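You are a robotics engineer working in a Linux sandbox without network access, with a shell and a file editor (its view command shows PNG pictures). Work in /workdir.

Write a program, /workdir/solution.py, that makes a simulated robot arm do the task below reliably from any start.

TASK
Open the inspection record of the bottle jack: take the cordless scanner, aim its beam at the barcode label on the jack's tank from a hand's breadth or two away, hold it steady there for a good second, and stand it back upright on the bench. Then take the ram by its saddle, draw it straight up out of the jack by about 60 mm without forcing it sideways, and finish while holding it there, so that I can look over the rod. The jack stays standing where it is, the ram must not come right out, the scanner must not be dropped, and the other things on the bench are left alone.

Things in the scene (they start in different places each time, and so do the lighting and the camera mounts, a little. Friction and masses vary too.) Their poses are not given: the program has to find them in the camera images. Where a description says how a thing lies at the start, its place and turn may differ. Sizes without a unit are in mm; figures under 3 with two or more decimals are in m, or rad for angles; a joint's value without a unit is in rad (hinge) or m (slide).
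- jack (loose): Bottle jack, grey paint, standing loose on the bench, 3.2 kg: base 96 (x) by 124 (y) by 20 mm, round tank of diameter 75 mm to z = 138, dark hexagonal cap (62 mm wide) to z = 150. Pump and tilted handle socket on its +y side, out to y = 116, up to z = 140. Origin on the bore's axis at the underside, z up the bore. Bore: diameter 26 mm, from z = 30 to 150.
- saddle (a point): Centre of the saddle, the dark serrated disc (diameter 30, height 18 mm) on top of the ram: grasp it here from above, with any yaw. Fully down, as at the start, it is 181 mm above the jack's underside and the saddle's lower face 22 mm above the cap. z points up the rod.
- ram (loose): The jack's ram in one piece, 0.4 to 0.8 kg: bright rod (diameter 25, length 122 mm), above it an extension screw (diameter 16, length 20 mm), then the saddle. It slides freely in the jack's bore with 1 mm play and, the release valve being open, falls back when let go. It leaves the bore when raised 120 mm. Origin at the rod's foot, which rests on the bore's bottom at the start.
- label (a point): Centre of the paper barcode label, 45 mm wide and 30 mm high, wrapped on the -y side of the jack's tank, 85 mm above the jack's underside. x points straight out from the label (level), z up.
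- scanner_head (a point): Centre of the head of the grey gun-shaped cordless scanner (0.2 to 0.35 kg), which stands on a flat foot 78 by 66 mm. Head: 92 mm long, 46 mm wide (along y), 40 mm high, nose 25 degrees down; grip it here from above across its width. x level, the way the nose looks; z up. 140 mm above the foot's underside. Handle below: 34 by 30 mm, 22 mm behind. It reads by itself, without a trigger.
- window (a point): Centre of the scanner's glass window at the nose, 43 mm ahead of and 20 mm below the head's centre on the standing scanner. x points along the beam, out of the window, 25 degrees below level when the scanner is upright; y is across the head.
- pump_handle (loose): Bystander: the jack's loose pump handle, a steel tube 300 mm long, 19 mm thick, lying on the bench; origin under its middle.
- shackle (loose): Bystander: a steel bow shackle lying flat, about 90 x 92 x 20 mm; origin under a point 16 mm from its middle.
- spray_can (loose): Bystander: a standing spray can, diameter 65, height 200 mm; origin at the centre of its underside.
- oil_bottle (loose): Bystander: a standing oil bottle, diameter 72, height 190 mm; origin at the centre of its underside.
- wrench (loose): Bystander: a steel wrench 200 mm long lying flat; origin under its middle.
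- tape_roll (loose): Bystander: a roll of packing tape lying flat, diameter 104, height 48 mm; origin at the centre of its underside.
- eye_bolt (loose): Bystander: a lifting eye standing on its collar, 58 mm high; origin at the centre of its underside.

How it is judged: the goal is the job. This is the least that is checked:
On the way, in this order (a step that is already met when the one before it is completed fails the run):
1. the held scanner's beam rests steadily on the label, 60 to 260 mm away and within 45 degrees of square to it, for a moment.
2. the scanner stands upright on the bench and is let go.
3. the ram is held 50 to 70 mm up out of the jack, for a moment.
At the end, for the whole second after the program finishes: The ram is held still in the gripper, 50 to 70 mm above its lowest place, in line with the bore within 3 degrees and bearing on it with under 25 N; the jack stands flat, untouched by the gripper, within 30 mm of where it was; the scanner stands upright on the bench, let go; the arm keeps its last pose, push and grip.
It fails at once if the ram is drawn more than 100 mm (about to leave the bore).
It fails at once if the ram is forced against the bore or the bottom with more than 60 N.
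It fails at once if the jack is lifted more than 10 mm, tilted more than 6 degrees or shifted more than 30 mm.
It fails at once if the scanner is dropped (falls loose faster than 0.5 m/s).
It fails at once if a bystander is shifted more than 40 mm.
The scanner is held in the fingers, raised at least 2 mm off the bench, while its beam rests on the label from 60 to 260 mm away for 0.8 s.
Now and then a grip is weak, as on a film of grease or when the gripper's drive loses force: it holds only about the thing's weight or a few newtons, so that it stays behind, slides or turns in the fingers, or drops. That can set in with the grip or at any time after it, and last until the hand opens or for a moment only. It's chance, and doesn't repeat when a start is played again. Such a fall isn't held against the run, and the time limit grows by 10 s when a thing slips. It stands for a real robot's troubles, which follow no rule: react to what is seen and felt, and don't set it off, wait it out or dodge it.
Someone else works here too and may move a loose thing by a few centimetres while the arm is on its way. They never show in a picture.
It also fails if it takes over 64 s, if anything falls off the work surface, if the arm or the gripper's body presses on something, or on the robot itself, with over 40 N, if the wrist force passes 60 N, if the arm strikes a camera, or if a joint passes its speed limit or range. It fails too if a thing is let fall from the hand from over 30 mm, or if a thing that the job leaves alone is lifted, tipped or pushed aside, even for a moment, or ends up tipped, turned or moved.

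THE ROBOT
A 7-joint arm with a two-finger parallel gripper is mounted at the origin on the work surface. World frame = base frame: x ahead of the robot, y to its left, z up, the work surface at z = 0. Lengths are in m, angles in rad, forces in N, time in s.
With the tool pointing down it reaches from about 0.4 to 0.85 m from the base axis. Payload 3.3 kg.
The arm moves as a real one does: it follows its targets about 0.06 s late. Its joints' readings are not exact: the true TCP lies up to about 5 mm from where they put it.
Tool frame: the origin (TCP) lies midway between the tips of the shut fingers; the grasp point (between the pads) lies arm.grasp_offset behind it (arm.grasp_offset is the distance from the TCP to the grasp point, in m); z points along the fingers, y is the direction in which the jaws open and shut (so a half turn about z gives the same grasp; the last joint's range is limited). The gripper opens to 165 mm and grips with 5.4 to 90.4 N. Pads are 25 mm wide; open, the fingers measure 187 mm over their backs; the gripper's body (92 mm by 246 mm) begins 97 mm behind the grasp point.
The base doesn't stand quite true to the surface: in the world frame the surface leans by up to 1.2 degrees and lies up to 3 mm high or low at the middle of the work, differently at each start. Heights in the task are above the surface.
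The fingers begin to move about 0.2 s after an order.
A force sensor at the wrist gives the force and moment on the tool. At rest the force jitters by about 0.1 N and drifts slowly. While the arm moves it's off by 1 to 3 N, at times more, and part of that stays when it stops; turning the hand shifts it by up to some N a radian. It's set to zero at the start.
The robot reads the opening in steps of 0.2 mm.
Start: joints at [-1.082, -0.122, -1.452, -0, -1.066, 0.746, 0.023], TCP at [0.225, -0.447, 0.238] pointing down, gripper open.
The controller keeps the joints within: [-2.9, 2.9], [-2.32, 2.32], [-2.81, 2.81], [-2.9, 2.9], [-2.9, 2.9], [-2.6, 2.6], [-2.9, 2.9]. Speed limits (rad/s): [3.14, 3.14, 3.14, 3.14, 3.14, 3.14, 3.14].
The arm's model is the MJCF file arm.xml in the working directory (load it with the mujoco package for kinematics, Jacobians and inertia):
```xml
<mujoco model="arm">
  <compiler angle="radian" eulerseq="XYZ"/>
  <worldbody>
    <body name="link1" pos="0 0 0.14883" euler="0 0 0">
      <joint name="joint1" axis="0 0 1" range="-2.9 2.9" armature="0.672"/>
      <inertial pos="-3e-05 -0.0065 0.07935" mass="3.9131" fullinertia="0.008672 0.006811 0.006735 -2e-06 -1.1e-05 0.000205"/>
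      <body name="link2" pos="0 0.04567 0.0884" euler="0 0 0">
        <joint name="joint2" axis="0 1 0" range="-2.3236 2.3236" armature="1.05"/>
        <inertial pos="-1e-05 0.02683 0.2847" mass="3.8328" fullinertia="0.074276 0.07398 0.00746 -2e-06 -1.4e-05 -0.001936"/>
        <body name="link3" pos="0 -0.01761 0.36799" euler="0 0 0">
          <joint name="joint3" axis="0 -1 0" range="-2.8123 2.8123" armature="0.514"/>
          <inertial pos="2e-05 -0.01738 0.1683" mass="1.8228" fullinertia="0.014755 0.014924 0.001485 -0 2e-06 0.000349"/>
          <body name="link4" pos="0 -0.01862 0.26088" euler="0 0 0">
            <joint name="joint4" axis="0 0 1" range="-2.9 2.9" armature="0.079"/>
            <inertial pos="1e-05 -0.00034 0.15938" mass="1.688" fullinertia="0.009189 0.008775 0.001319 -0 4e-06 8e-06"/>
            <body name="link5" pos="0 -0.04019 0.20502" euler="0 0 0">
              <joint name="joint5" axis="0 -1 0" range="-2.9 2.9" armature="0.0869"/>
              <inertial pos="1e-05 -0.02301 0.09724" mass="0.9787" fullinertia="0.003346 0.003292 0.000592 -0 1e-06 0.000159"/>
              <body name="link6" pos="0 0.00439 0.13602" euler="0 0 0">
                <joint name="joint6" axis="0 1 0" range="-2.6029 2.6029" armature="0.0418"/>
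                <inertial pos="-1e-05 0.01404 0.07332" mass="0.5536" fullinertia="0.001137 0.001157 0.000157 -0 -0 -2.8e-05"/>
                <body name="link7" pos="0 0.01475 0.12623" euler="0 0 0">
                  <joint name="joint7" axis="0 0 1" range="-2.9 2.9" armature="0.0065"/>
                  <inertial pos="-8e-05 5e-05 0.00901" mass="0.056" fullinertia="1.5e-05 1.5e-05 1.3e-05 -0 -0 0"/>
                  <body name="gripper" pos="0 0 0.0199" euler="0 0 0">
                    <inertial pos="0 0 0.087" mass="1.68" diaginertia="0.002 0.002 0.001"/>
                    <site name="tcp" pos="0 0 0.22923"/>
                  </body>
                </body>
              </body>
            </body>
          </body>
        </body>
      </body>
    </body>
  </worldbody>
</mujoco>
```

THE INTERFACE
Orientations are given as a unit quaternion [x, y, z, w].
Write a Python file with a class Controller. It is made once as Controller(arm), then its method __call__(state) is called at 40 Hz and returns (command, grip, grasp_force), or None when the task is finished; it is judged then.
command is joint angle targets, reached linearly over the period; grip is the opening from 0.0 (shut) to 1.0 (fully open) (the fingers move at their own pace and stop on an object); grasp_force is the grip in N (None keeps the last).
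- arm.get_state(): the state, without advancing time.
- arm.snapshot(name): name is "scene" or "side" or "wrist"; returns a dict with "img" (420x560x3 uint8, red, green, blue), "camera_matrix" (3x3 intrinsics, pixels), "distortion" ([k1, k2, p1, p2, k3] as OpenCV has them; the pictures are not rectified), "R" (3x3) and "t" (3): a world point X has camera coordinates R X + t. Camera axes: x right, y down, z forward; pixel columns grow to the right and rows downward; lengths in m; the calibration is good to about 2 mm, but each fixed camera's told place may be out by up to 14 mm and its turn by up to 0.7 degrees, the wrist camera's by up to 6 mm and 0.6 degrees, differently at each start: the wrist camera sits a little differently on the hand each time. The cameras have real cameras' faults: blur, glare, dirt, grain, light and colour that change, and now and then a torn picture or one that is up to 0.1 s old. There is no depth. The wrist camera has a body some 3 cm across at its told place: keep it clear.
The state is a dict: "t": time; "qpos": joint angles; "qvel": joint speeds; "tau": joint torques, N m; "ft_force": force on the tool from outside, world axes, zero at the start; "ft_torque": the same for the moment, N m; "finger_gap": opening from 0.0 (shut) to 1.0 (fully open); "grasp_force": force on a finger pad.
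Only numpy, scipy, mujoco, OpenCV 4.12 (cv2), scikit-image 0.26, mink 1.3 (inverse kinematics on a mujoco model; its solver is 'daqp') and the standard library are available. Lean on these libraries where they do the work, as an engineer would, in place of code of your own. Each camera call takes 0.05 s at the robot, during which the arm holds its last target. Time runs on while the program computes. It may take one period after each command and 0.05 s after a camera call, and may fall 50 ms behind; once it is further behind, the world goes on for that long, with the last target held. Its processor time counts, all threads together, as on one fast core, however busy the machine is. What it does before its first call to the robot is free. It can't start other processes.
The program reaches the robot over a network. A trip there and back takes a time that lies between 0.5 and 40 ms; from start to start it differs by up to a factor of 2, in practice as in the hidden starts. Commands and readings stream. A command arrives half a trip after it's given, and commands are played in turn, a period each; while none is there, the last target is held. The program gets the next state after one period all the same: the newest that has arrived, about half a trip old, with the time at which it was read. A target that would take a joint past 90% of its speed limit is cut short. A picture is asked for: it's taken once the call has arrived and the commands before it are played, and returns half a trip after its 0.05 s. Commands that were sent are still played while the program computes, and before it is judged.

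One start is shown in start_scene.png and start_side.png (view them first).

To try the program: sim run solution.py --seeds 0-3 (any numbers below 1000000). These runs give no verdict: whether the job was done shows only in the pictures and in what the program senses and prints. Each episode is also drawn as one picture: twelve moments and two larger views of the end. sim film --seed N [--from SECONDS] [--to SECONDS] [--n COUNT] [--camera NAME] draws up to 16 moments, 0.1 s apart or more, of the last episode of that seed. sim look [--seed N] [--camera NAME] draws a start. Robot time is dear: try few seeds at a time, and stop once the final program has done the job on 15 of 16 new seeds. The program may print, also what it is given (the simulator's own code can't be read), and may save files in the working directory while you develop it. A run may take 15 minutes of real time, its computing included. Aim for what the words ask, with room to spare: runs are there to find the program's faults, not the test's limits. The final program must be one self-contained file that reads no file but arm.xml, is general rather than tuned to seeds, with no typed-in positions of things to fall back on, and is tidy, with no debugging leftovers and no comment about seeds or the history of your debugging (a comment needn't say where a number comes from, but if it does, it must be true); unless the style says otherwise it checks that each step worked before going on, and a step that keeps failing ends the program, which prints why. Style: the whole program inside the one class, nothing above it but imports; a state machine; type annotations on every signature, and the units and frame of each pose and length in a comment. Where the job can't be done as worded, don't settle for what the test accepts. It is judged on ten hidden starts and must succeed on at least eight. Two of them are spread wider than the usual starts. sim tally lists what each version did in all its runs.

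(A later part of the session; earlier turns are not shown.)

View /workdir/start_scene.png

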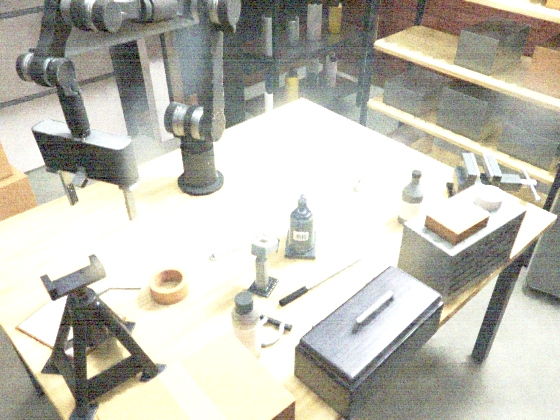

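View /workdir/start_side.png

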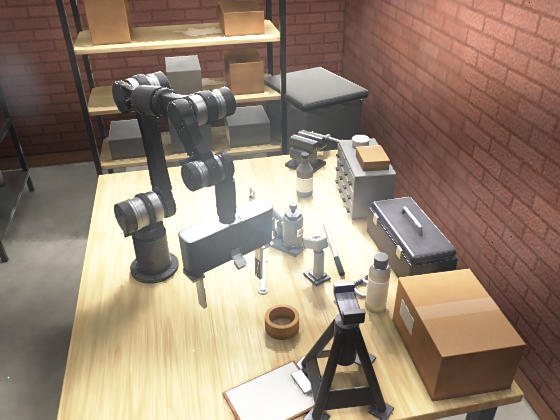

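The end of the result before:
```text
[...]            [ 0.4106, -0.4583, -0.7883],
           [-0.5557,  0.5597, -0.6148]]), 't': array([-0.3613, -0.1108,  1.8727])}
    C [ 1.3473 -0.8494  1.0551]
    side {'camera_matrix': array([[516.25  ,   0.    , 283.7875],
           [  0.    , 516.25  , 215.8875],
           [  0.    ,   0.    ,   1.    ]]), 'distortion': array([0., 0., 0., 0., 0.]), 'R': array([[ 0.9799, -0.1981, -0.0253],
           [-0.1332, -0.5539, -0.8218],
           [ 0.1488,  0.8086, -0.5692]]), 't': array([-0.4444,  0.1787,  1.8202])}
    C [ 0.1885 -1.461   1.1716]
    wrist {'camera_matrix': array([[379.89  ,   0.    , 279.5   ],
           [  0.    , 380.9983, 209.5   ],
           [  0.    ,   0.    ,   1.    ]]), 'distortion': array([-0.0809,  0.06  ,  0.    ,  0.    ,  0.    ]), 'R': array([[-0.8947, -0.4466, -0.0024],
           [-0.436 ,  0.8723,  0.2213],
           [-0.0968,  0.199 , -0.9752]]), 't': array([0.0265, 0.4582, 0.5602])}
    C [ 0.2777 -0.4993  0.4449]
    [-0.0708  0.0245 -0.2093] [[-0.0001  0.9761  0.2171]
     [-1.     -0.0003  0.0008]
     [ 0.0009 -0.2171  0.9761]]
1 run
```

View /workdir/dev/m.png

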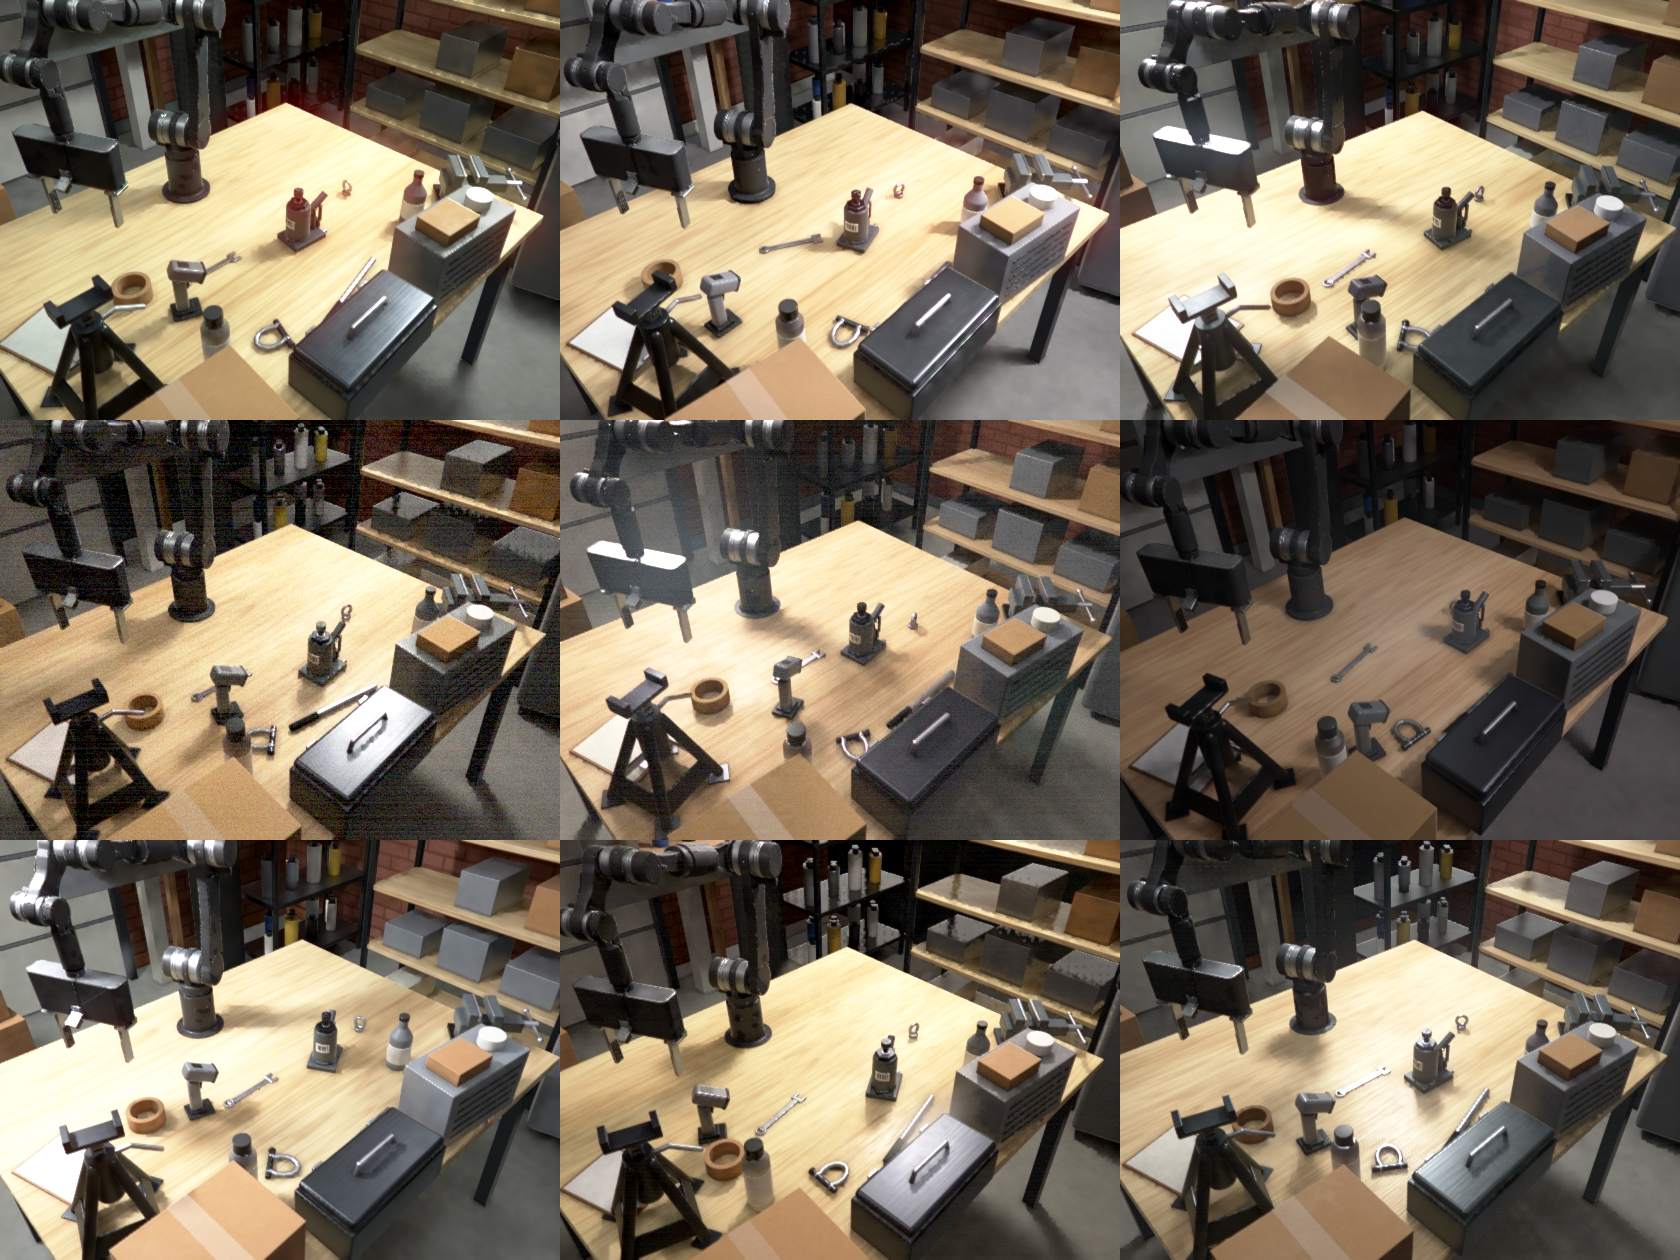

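```bash
cd /workdir; cat > dev/base.py <<'E'
import numpy as np, mujoco, mink, pickle, time
from scipy.spatial.transform import Rotation as Rot, Slerp
class Controller:
    def __init__(s,arm):
        s.arm=arm
        np.set_printoptions(precision=4,suppress=True,linewidth=150)
        s.m=mujoco.MjModel.from_xml_path('arm.xml');s.cfg=mink.Configuration(s.m);s.d=mujoco.MjData(s.m)
        s.ft=mink.FrameTask('tcp','site',1.0,0.5,lm_damping=1e-6);s.pt=mink.PostureTask(s.m,cost=[0,0,0,0.02,0,0.01,0],gain=0.05)
        s.st=arm.get_state();s.q=s.st['qpos'].copy();s.cfg.update(s.q);s.pt.set_target(s.q)
        s.p,s.R=s.fk(s.q);s.g=1.0;s.f=30.;s.shots=[];s.log=[];s.gen=s.run()
    def fk(s,q):
        s.d.qpos[:]=q;mujoco.mj_kinematics(s.m,s.d);return s.d.site_xpos[0].copy(),s.d.site_xmat[0].reshape(3,3).copy()
    def down(s,yaw,tilt=0):
        return (Rot.from_euler('z',yaw,degrees=True)*Rot.from_euler('x',np.pi)*Rot.from_euler('y',tilt,degrees=True)).as_matrix()
    def set(s,p,R):
        s.p,s.R=p,R
        s.ft.set_target(mink.SE3.from_rotation_and_translation(mink.SO3.from_matrix(R),p))
        for i in range(2):
            s.cfg.integrate_inplace(mink.solve_ik(s.cfg,[s.ft,s.pt],0.025,'daqp',1e-5),0.025)
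        s.q=s.cfg.q.copy()
    def move(s,p,R,v=0.3):
        p=np.array(p,float);p0=s.p;sl=Slerp([0,1],Rot.from_matrix([s.R,R]));a=Rot.from_matrix(s.R.T@R).magnitude()
        n=int(40*max(np.linalg.norm(p-p0)/v,a/1.0,0.4))
        for i in range(1,n+1):
            u=i/n;u=u**3*(10-15*u+6*u*u);s.set(p0+(p-p0)*u,sl(u).as_matrix());yield
    def wait(s,t):
        for i in range(int(t*40)):yield
    def shot(s,*names):
        for n in names:
            p=s.arm.snapshot(n);p['name']=n;p['q']=s.arm.get_state()['qpos'];p['tcp']=s.fk(p['q']);p['time']=s.st['t'];s.shots.append(p)
    def __call__(s,st):
        s.st=st;s.log.append(dict(st,cmd=s.q.copy()))
        try: next(s.gen)
        except StopIteration:
            pickle.dump((s.shots,s.log),open(f'dev/data/{time.time_ns()}.pkl','wb'));return None
        return s.q,s.g,s.f
E
mkdir -p dev/data; cp dev/base.py dev/p1.py; cat >> dev/p1.py <<'E'
    def run(s):
        s.shot('scene','side','wrist')
        yield from s.move(s.p+[0,0,0.2],s.R)
        yield from s.wait(.3); s.shot('scene','side')
        for p,yaw,tilt in [((.42,-.25,.44),180,-10),((.42,0.05,.44),180,-10),((.5,0.05,.36),180,0),((.5,-.25,.36),180,0),((.55,-.12,.36),90,0),((.55,.15,.36),90,0)]:
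            yield from s.move(p,s.down(yaw,tilt)); yield from s.wait(.3); s.shot('wrist','scene','side'); print(s.q,s.st['ft_force'],s.st['ft_torque'])
E
sim run dev/p1.py --seeds 1-2
python - <<'E'
import pickle,glob,cv2,numpy as np
for k,f in enumerate(sorted(glob.glob('dev/data/*.pkl'))):
    sh,_=pickle.load(open(f,'rb'))
    im=[s['img'][...,::-1] for s in sh if s['name']=='wrist']+[sh[4]['img'][...,::-1],sh[10]['img'][...,::-1]]
    cv2.imwrite(f'dev/m{k}.png',np.vstack([np.hstack(im[i:i+3]) for i in (0,3,6)]))
E
```

View /workdir/dev/m0.png

View /workdir/dev/m1.png

```text
seed 1: ran (12.28 s, 0.18 s of it while the program computed)
  peaks (forces smoothed over 0.04 s; joint_speed as a share of its limit): {'wrist_N': 8.35, 'joint_speed': 0.7}
  printed:
    [-0.6235 -0.0953 -0.9863  0.1181 -1.3602  0.7452 -0.5559] [-0.0632  1.4564  0.2434] [ 0.0203  0.27   -0.0191]
    [ 0.1862 -0.2874 -1.1536 -0.0373 -1.36    0.7435  0.1645] [0.246  1.2303 0.1582] [ 0.0075  0.2722 -0.0234]
    [ 0.1228  0.0108 -1.0449  0.     -1.3338  0.752   0.1228] [0.4643 1.0433 0.5855] [ 0.0171 -0.0138 -0.0227]
    [-0.4429  0.1744 -0.8673  0.     -1.3487  0.7511 -0.4429] [ 0.5669  1.4706 -0.0578] [ 0.0266 -0.0028 -0.0102]
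    [-0.1942  0.1895 -0.8484  0.     -1.3586  0.7451  1.3766] [-0.301  -0.1485  0.2612] [ 0.0035 -0.006  -0.0013]
    [ 0.2866  0.2109 -0.8235  0.     -1.3598  0.7473  1.8574] [-0.2732 -0.3677 -0.0869] [ 0.0188 -0.0527  0.0039]
seed 2: ran (12.28 s, 0.18 s of it while the program computed)
  peaks (forces smoothed over 0.04 s; joint_speed as a share of its limit): {'wrist_N': 8.26, 'joint_speed': 0.7}
  printed:
    [-0.6235 -0.0953 -0.9863  0.1181 -1.3602  0.7452 -0.5559] [-0.2471  0.2366  0.2513] [0.014  0.2744 0.0211]
    [ 0.1862 -0.2874 -1.1536 -0.0373 -1.3599  0.7435  0.1645] [0.0666 0.086  0.1235] [0.0132 0.2648 0.0051]
    [ 0.1228  0.0108 -1.0449  0.     -1.3338  0.752   0.1228] [-0.9834  1.2409  0.4455] [0.0808 0.0087 0.0171]
    [-0.4429  0.1744 -0.8673  0.     -1.3487  0.7511 -0.4429] [-0.0727  0.3464 -0.0607] [ 0.007  -0.0003 -0.0073]
    [-0.1942  0.1895 -0.8484  0.     -1.3586  0.7451  1.3766] [-0.0137 -0.1454 -0.2428] [ 0.024  -0.0104  0.0069]
    [ 0.2866  0.2109 -0.8235  0.     -1.3598  0.7473  1.8574] [ 0.2158 -0.1174  0.2466] [ 0.0229 -0.0056  0.0137]
seed 1 drawn, picture: /workdir/pics/film_3_1.png
seed 2 drawn, picture: /workdir/pics/film_3_2.png
2 run
```

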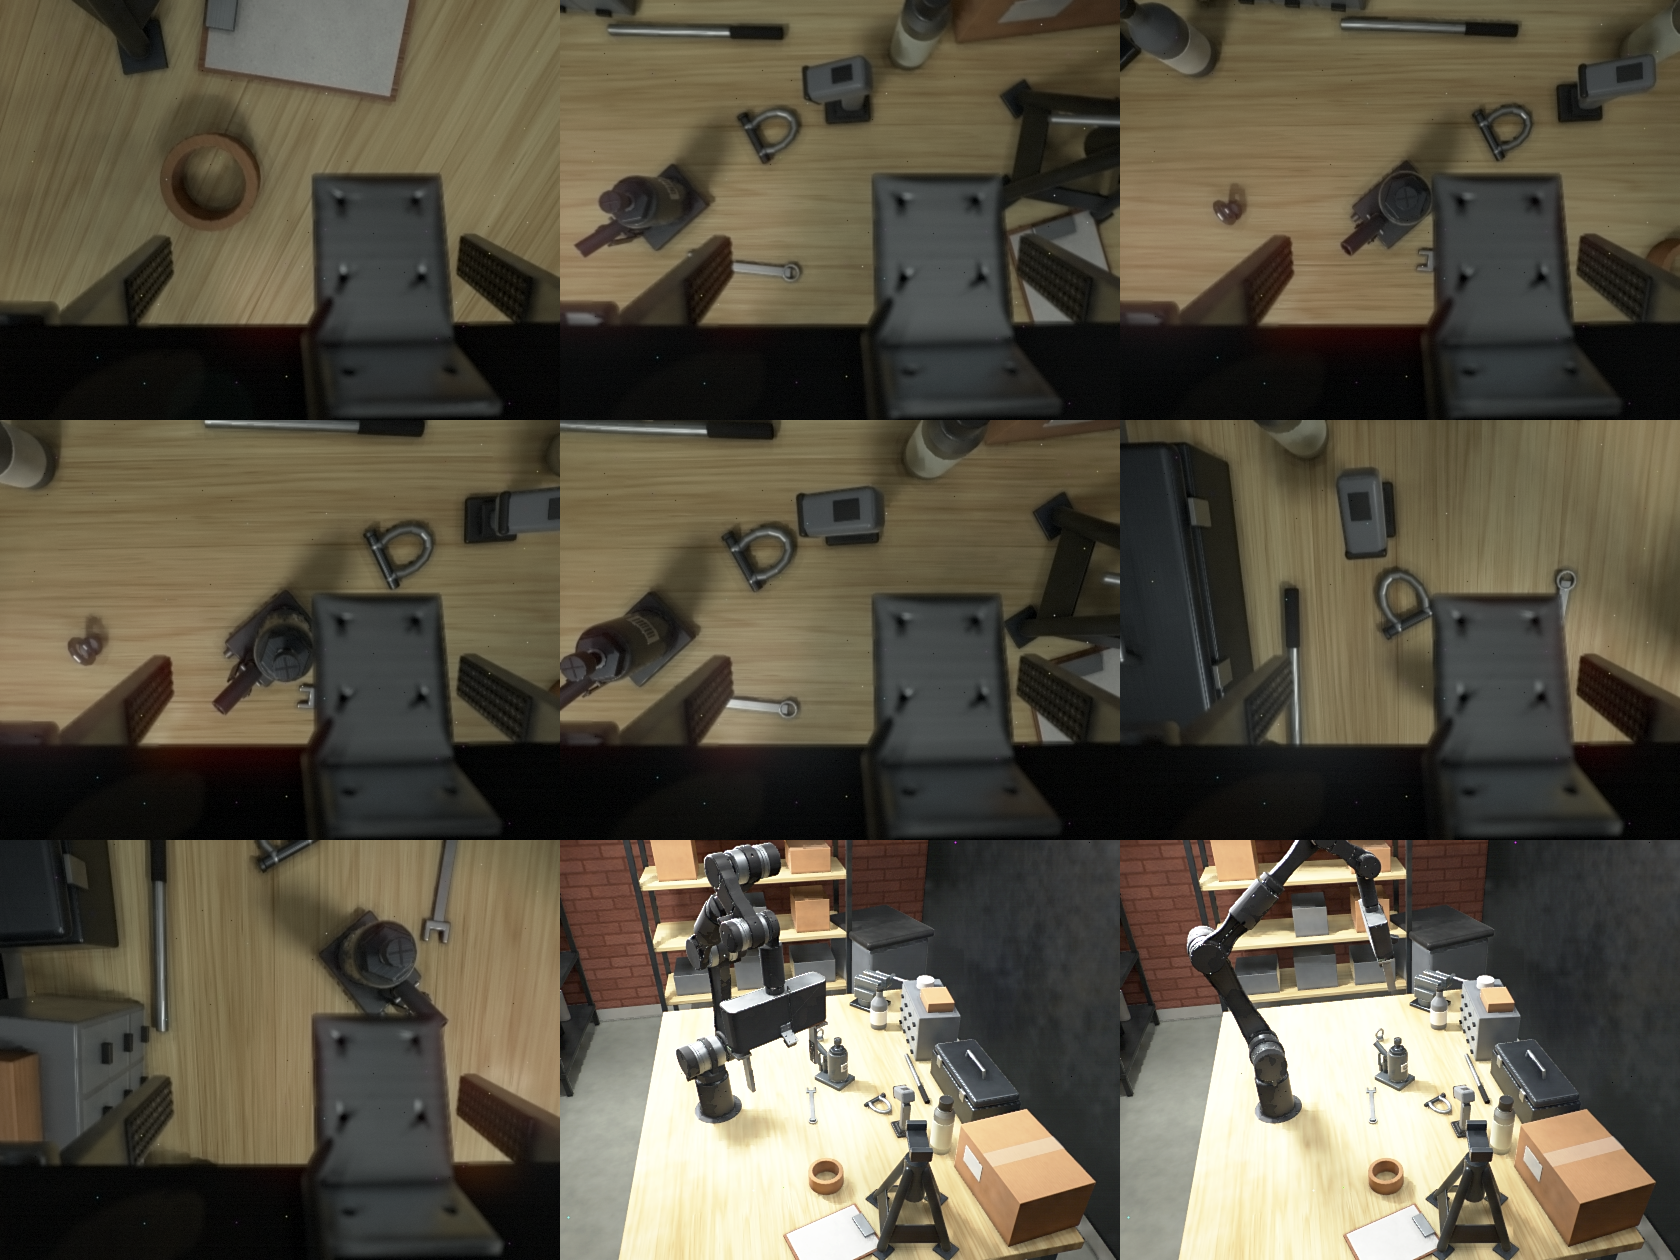

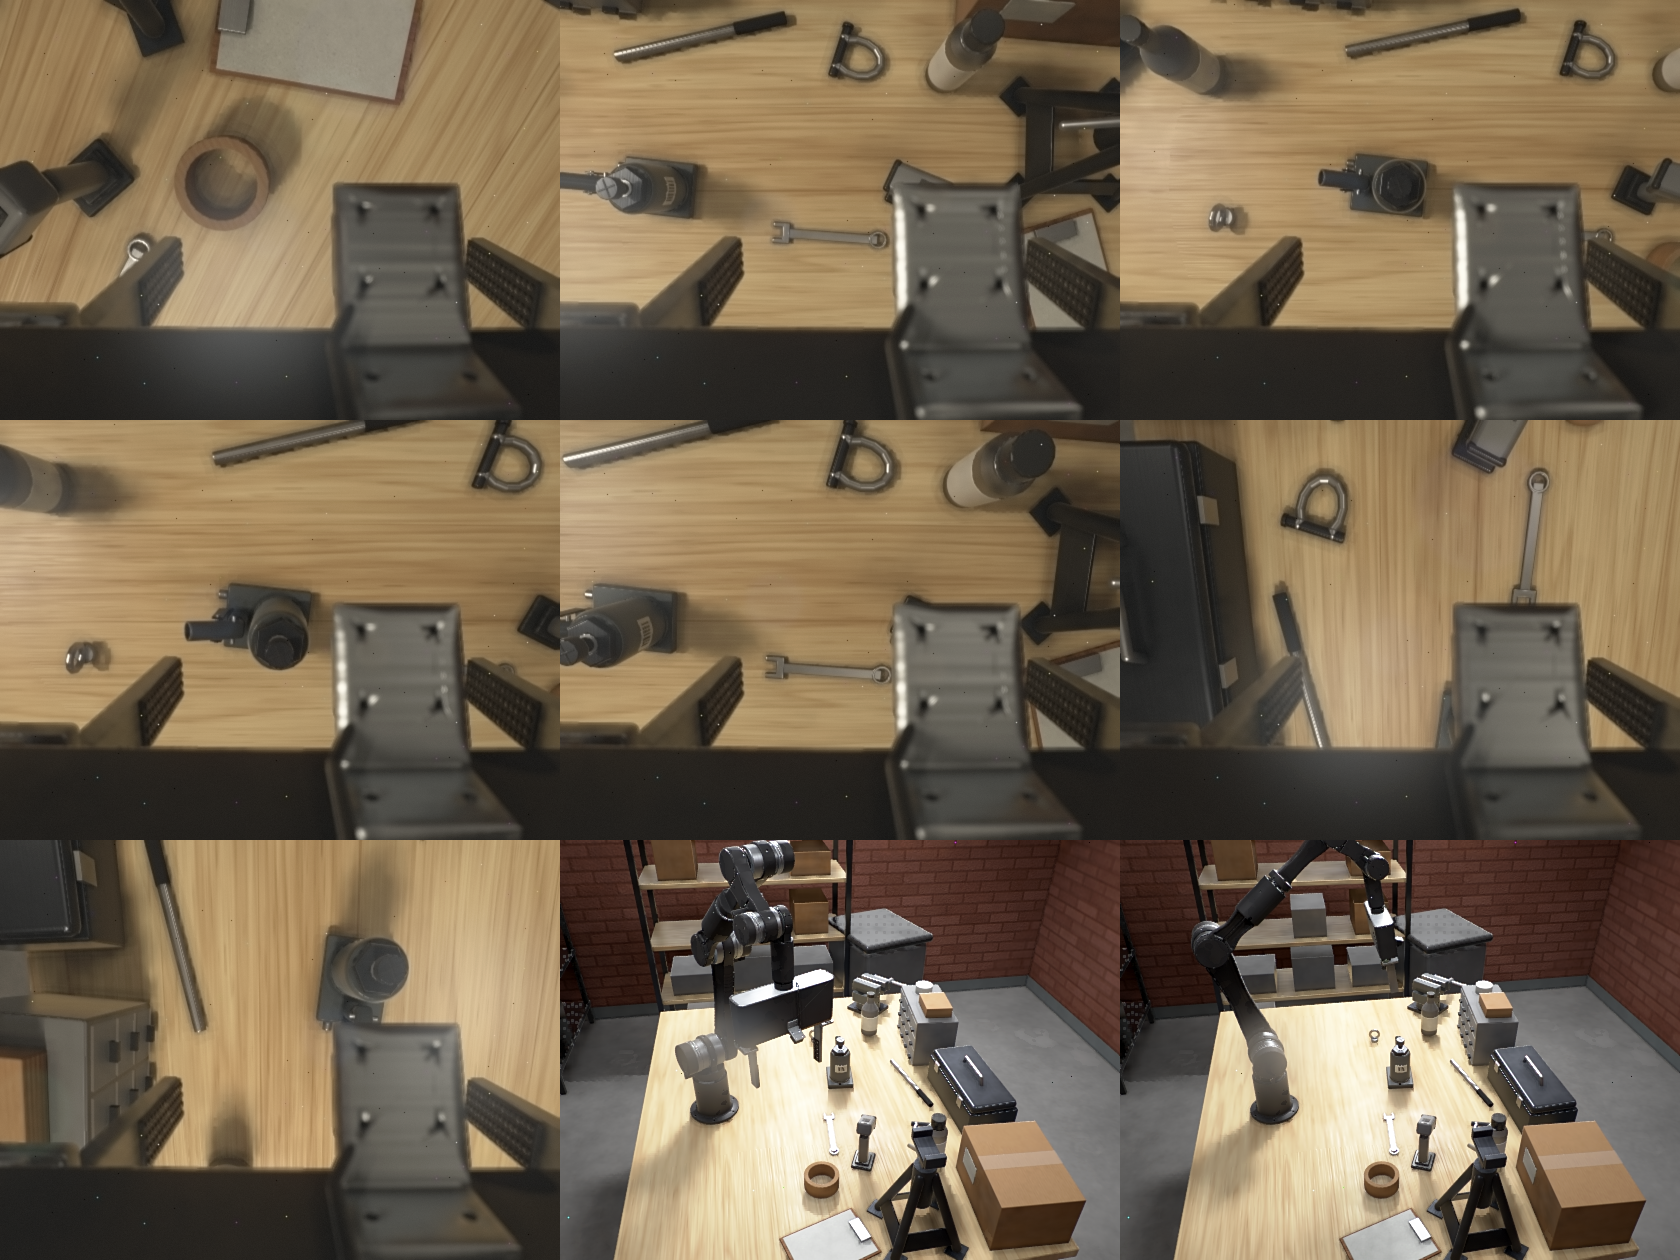

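```bash
cd /workdir; cat > dev/u.py <<'E'
import pickle,glob,cv2,numpy as np
np.set_printoptions(precision=4,suppress=True,linewidth=150)
def load(k): return pickle.load(open(sorted(glob.glob('/workdir/dev/data/*.pkl'))[k],'rb'))
def ray(s,uv):
    n=cv2.undistortPoints(np.array([[uv]],float),s['camera_matrix'],s['distortion']).ravel()
    return -s['R'].T@s['t'], s['R'].T@np.r_[n,1]
def onz(s,uv,z):
    C,d=ray(s,uv);return C+d*(z-C[2])/d[2]
def proj(s,X):
    return cv2.projectPoints(np.array(X,float).reshape(-1,3),cv2.Rodrigues(s['R'])[0],s['t'],s['camera_matrix'],s['distortion'])[0].reshape(-1,2)
def crop(s,X,r,size=480,g=0.7):
    c=proj(s,X)[0];z=(s['R']@X+s['t'])[2];k=size/2/(r/z*s['camera_matrix'][0,0])
    M=np.array([[k,0,size/2-k*c[0]],[0,k,size/2-k*c[1]]])
    im=cv2.warpAffine(s['img'][...,::-1],M,(size,size),flags=cv2.INTER_CUBIC)
    return (255*(im/255.)**g).astype(np.uint8),M
def mont(im,n,f):
    im=list(im)
    while len(im)%n: im.append(im[0]*0)
    cv2.imwrite(f,np.vstack([np.hstack(im[i:i+n]) for i in range(0,len(im),n)]))
E
cd dev; python - <<'E'
from u import *
for k in (0,1):
    sh,_=load(k);w=[s for s in sh if s['name']=='wrist']
    for s in w[:3]:
        p,R=s['tcp'];print(R.T@(-s['R'].T@s['t']-p),(R.T@s['R'].T).ravel())
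    print(s['camera_matrix'],s['distortion'],sh[0]['camera_matrix'],sh[0]['distortion'],sh[1]['distortion'])
print(onz(w[3],(279,229),.19),onz(w[6],(388,127),.19),onz(w[1],(49,188),.19))
print(onz(sh[4],(306,284),.15),onz(sh[0],(187,268),.15))
E
```

```text
[-0.0708  0.0245 -0.2093] [-0.0001  0.9761  0.2171 -1.     -0.0003  0.0008  0.0009 -0.2171  0.9761]
[-0.071   0.025  -0.2093] [-0.0016  0.9763  0.2166 -1.     -0.002   0.0015  0.0019 -0.2166  0.9763]
[-0.0707  0.0246 -0.2093] [-0.0004  0.9761  0.2172 -1.     -0.0005  0.0008  0.0009 -0.2172  0.9761]
[[379.89     0.     279.5   ]
 [  0.     380.9983 209.5   ]
 [  0.       0.       1.    ]] [-0.0809  0.06    0.      0.      0.    ] [[525.4375   0.     290.525 ]
 [  0.     525.4375 213.35  ]
 [  0.       0.       1.    ]] [0.0734 0.     0.     0.     0.    ] [0. 0. 0. 0. 0.]
[-0.0708  0.0245 -0.2093] [-0.0001  0.9761  0.2171 -1.     -0.0003  0.0008  0.0009 -0.2171  0.9761]
[-0.0708  0.0245 -0.2093] [-0.0001  0.9761  0.2172 -1.     -0.0003  0.0009  0.0009 -0.2172  0.9761]
[-0.0707  0.0245 -0.2093] [-0.0001  0.9761  0.2172 -1.     -0.0003  0.0008  0.0009 -0.2172  0.9761]
[[379.89     0.     279.5   ]
 [  0.     380.9983 209.5   ]
 [  0.       0.       1.    ]] [-0.0809  0.06    0.      0.      0.    ] [[525.4375   0.     290.525 ]
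 [  0.     525.4375 213.35  ]
 [  0.       0.       1.    ]] [0.0734 0.     0.     0.     0.    ] [0. 0. 0. 0. 0.]
[0.4673 0.0754 0.19  ] [0.4679 0.0807 0.19  ] [0.459  0.0662 0.19  ]
[ 0.4746 -0.3266  0.15  ] [ 0.4584 -0.3171  0.15  ]
```

```bash
cd /workdir; cp dev/base.py dev/p2.py; cat >> dev/p2.py <<'E'
    def look(s,X,yaw,tilt,dist,px=(230,110)):
        R=s.down(yaw,tilt);Rc=np.array([[0,.9761,.2171],[-1,0,0],[0,-.2171,.9761]])
        d=R@Rc@np.array([(px[0]-280)/380,(px[1]-210)/380,1]);C=np.array(X)-d*dist
        p=C-R@np.array([-.0708,.0245,-.2093]);print(p)
        if np.linalg.norm(p-s.p)>.05:
            yield from s.move([s.p[0],s.p[1],max(s.p[2],.33)],s.R); yield from s.move([p[0],p[1],max(p[2],.33)],R,.25)
        yield from s.move(p,R,.2);yield from s.wait(.3);s.shot('wrist','scene','side');print(s.q)
    def run(s):
        yield from s.move(s.p+[0,0,0.2],s.R)
        S=(.467,-.322,.12);J=(.465,.075,.14)
        for yaw,tilt,d in [(155,0,.33),(180,-25,.42),(245,0,.33),(245,-25,.42),(155,30,.42),(65,0,.33),(65,25,.4),(90,-25,.44)]:
            yield from s.look(S,yaw,tilt,d)
        for yaw,tilt,d in [(90,0,.33),(90,-28,.44),(180,0,.33),(180,-28,.44),(180,35,.42),(270,0,.33),(270,-28,.44)]:
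            yield from s.look(J,yaw,tilt,d)
        yield from s.move([.5,0,.4],s.down(180))
        for g in (.6,.3,0,.5):
            s.g=g;yield from s.wait(1.5);s.shot('wrist')
E
sim run dev/p2.py --seeds 2
cd dev; python - <<'E'
from u import *
sh,_=load(2);w=[s for s in sh if s['name']=='wrist']
mont([crop(s,np.array([.467,-.322,.10]),.11)[0] for s in w[:8]],4,'m0.png')
mont([crop(s,np.array([.465,.095,.11]),.13)[0] for s in w[8:15]],4,'m1.png')
mont([s['img'][...,::-1] for s in w[15:]],2,'m2.png')
E
```

View /workdir/dev/m0.png

View /workdir/dev/m1.png

View /workdir/dev/m2.png

```text
seed 2: ran (45.49 s, 0.19 s of it while the program computed)
  peaks (forces smoothed over 0.04 s; joint_speed as a share of its limit): {'wrist_N': 33.69, 'joint_speed': 0.94}
  printed:
    [ 0.3622 -0.3481  0.2517]
    [-0.7424 -0.0993 -1.3973  0.     -1.1199  0.7238 -0.306 ]
    [ 0.2928 -0.4018  0.2866]
    [-1.3347 -0.3659 -1.6553  0.429  -0.9534  0.7748 -1.2397]
    [ 0.4931 -0.4268  0.2517]
    [-0.6956  0.3272 -0.9317  0.     -1.1563  0.7265 -1.8301]
    [ 0.4656 -0.5136  0.2866]
    [-1.0799  0.701  -0.4475  0.4375 -1.0954  1.1222 -1.9874]
    [ 0.4664 -0.4097  0.3583]
    [-0.6146  0.9105 -0.0676 -0.1972 -0.9296  1.7426 -0.3311]
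    [ 0.4409 -0.2172  0.2517]
    [-0.4342 -0.1287 -1.4243  0.     -1.1205  0.7255  1.573 ]
    [ 0.3939 -0.2963  0.3415]
    [-1.0186  0.1059 -1.0579  0.4449 -1.341   0.8389  1.2088]
    [ 0.3846 -0.1383  0.305 ]
    [ 0.2245 -0.3966 -1.638  -0.4621 -1.1954  0.7676  1.6295]
    [0.3971 0.1589 0.2717]
    [ 0.4079 -0.2814 -1.508   0.     -1.1805  0.7345  1.9787]
    [0.3826 0.2681 0.3152]
    [ 0.9604  0.2497 -0.9726 -0.3677 -1.4603  0.8354  2.3382]
    [0.3811 0.0071 0.2717]
    [ 0.049  -0.4001 -1.5933  0.     -1.2133  0.7351  0.049 ]
    [ 0.2719 -0.0074  0.3152]
    [ 0.1249 -1.2611 -2.0101 -0.0619 -1.1594  0.7471  0.0899]
    [ 0.5222 -0.0048  0.3742]
    [ 0.0066  0.8704 -0.0003  0.0147 -1.4498  1.4319  0.0196]
    [ 0.5329 -0.0089  0.2717]
    [ 0.005  -0.0034 -1.2619  0.     -1.1528  0.7303 -1.5658]
    [ 0.5474 -0.1181  0.3152]
    [-0.5763  0.2757 -0.9484  0.4869 -1.2632  0.8787 -1.9266]
seed 2 drawn, picture: /workdir/pics/film_4_2.png
1 run
```

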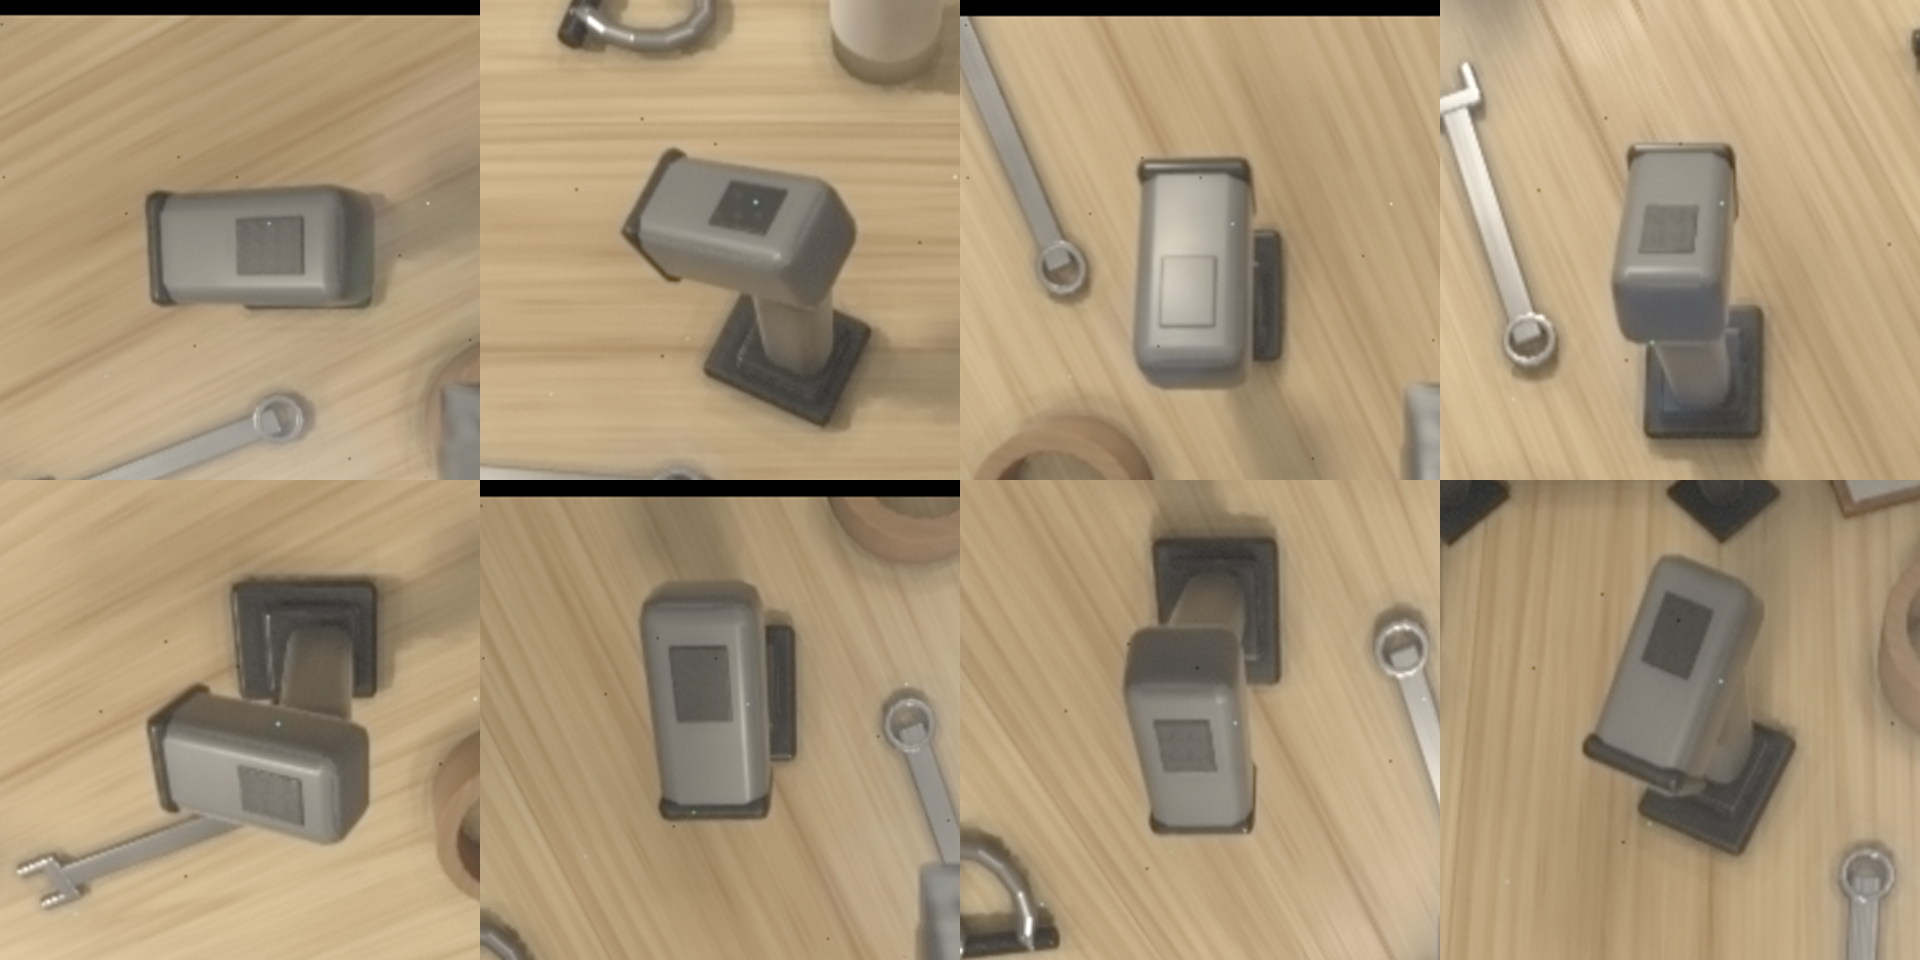

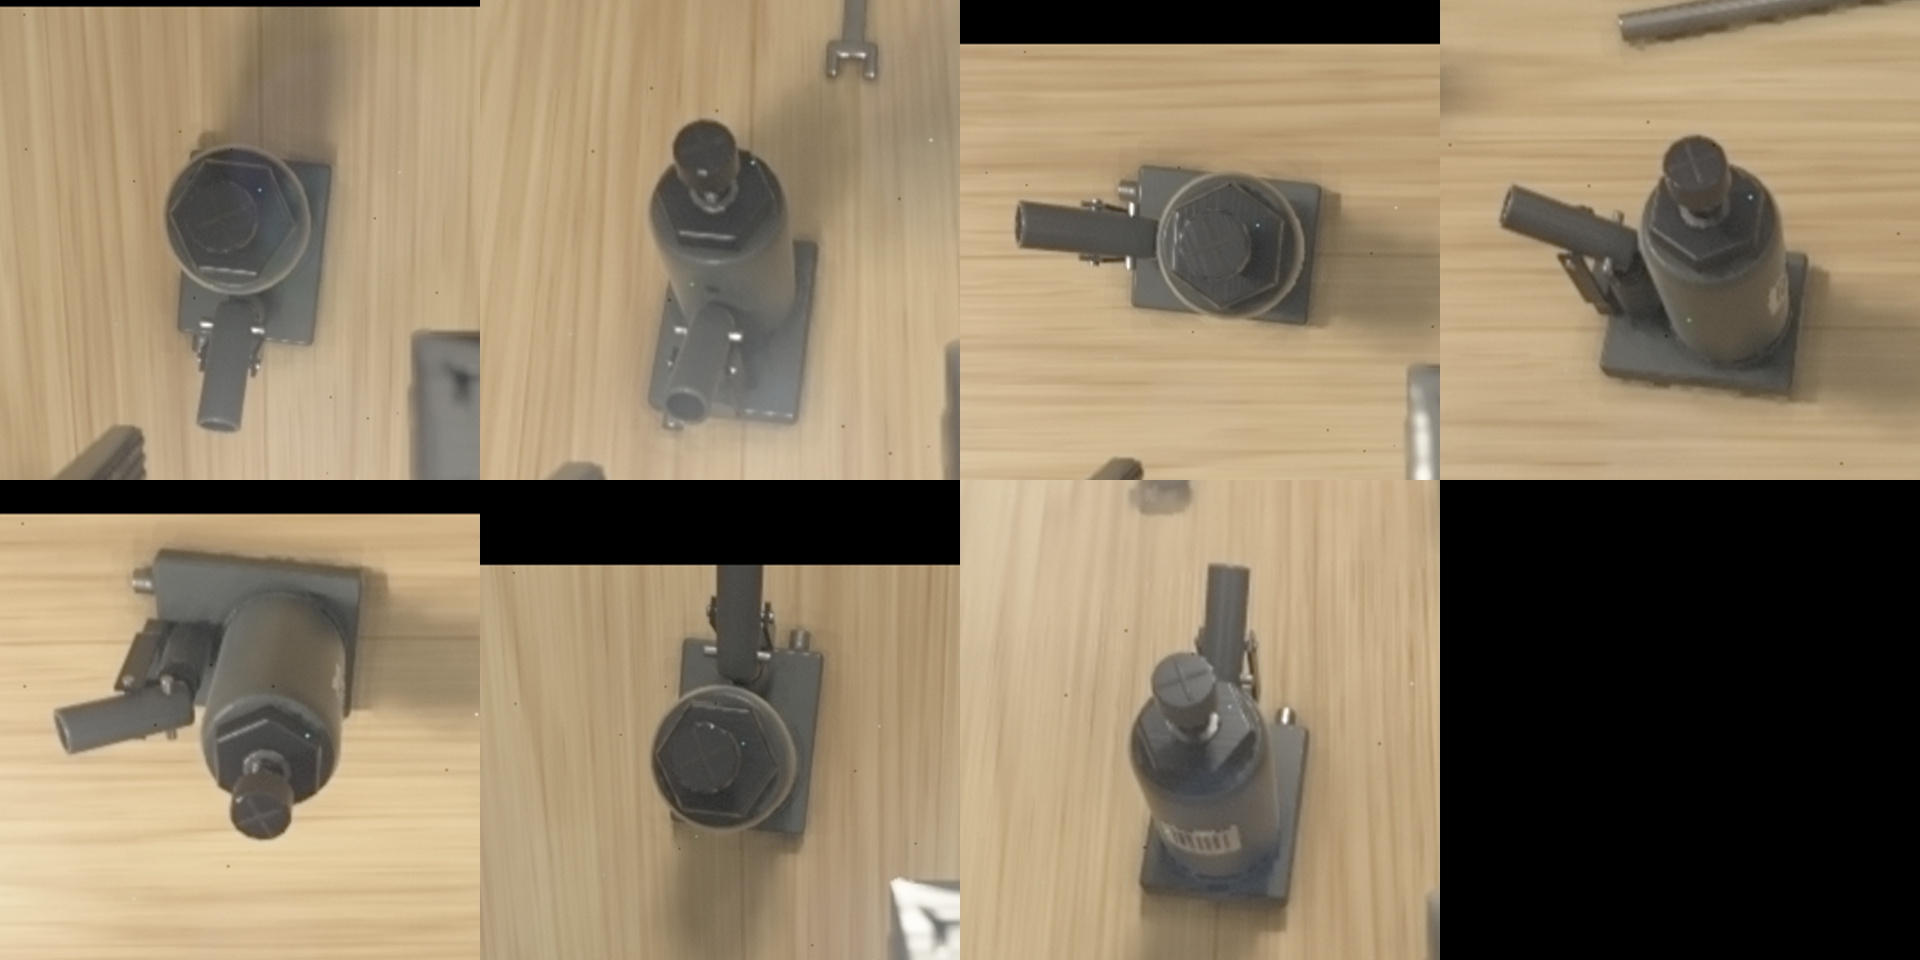

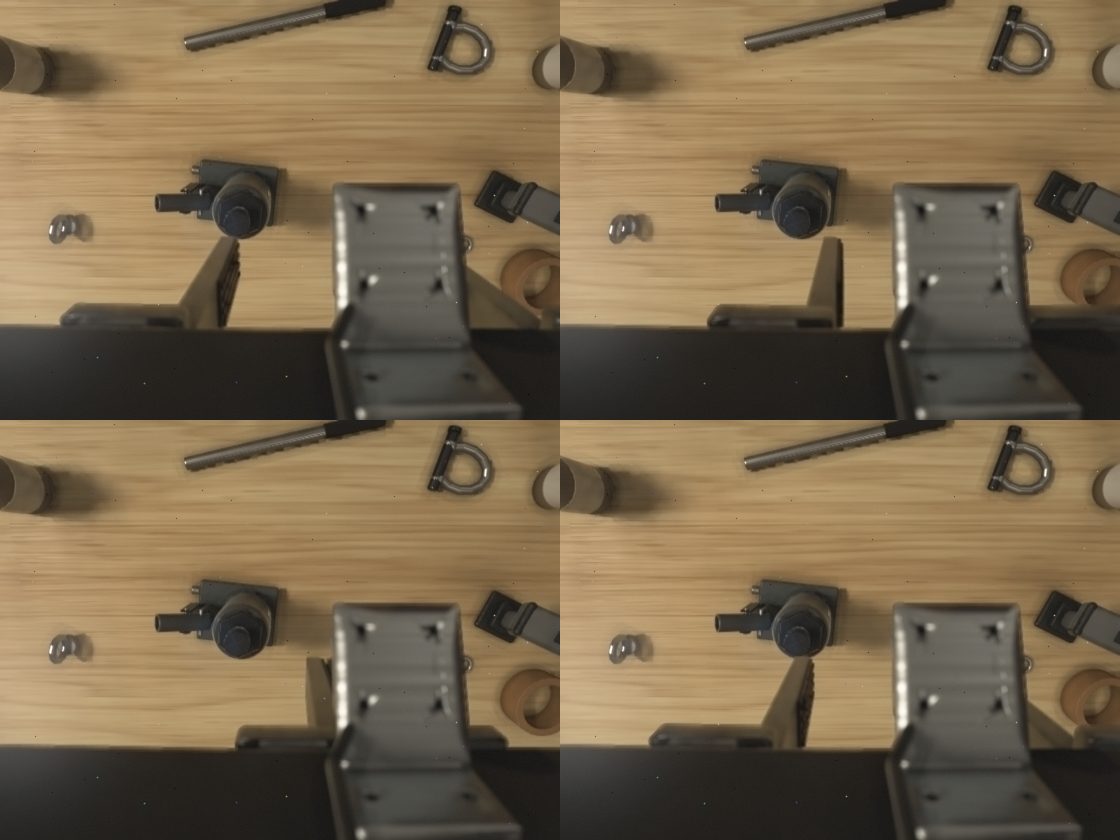

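```bash
cd /workdir/dev; python -c "import matplotlib" ; cat >> u.py <<'E'
def plot(t,rows,f,W=1600,H=200):
    out=[];t=np.array(t)
    for name,Y in rows:
        Y=np.array(Y,float).reshape(len(t),-1);im=np.full((H,W,3),255,np.uint8);lo,hi=Y.min(),Y.max()+1e-9
        X=(t-t[0])/(t[-1]-t[0])*(W-1)
        for s in range(int(t[0])+1,int(t[-1])+1):
            x=int((s-t[0])/(t[-1]-t[0])*W);cv2.line(im,(x,0),(x,H),(225,)*3);cv2.putText(im,str(s),(x,H-3),0,.35,(0,0,0))
        y0=int(H-5-(0-lo)/(hi-lo)*(H-10));cv2.line(im,(0,y0),(W,y0),(200,)*3)
        for k in range(Y.shape[1]):
            cv2.polylines(im,[np.c_[X,H-5-(Y[:,k]-lo)/(hi-lo)*(H-10)].astype(np.int32)],False,[(0,0,255),(0,160,0),(255,0,0),(0,0,0)][k%4])
        cv2.putText(im,f'{name} {lo:.3f}..{hi:.3f}',(5,15),0,.5,(0,0,0));im[-1]=0;out.append(im)
    cv2.imwrite(f,np.vstack(out))
E
python - <<'E'
from u import *
_,L=load(0);g=lambda k:np.array([l[k] for l in L])
plot(g('t'),[('F',g('ft_force')),('T',g('ft_torque')),('qv',g('qvel')[:,[0,1,2,6]])],'m0.png',H=300)
print((g('cmd')-g('qpos'))[[60,-1]])
_,L=load(2);print(np.c_[g('t'),g('finger_gap')*165,g('grasp_force')][-245:-120:2].T)
E
```

View /workdir/dev/m0.png

```text
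[[ 0.0749 -0.0483 -0.0542  0.0216  0.0273 -0.0072 -0.0898]
 [-0.0007  0.0004  0.0002  0.0001  0.0003 -0.0023  0.0004]]
[[ 37.5667  37.6167  37.6667  37.7167  37.7667  37.8167  37.8667  37.9167  37.9667  38.0167  38.0667  38.1167  38.1667  38.2167  38.2667  38.3167
   38.3667  38.4167  38.4667  38.5167  38.5667  38.6167  38.6667  38.7167  38.7667  38.8167  38.8667  38.9167  38.9667  39.0167  39.0667  39.1167
   39.1667  39.3167  39.3667  39.4167  39.4667  39.5167  39.5667  39.6167  39.6667  39.7167  39.7667  39.8167  39.8667  39.9167  39.9667  40.0167
   40.0667  40.1167  40.1667  40.2167  40.2667  40.3167  40.3667  40.4167  40.4667  40.5167  40.5667  40.6167  40.6667  40.7167  40.7667]
 [164.99   164.99   164.99   164.99   164.99   164.99   164.99   164.5806 157.6207 146.5668 134.2847 121.1837 108.4922 102.3511 100.0994  99.4853
   99.0759  99.0759  99.0759  99.0759  99.0759  99.0759  99.0759  99.0759  99.0759  99.0759  99.0759  99.0759  99.0759  99.0759  99.0759  99.0759
   99.0759  99.0759  99.0759  99.0759  99.0759  98.6665  91.7066  80.6527  68.1658  56.7025  51.9944  50.3568  49.7426  49.5379  49.5379  49.5379
   49.5379  49.5379  49.5379  49.5379  49.5379  49.5379  49.5379  49.5379  49.5379  49.5379  49.5379  49.5379  49.5379  49.5379  49.5379]
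 [  0.       0.       0.       0.       0.       0.       0.       0.       0.       0.       0.       0.       0.       0.       0.       0.
    0.       0.       0.       0.       0.       0.       0.       0.       0.       0.       0.       0.       0.       0.       0.       0.
    0.       0.       0.       0.       0.       0.       0.       0.       0.       0.       0.       0.       0.       0.       0.       0.
    0.       0.       0.       0.       0.       0.       0.       0.       0.       0.       0.       0.       0.       0.       0.    ]]
Traceback (most recent call last):
  File "<string>", line 1, in <module>
    import matplotlib
ModuleNotFoundError: No module named 'matplotlib'
```

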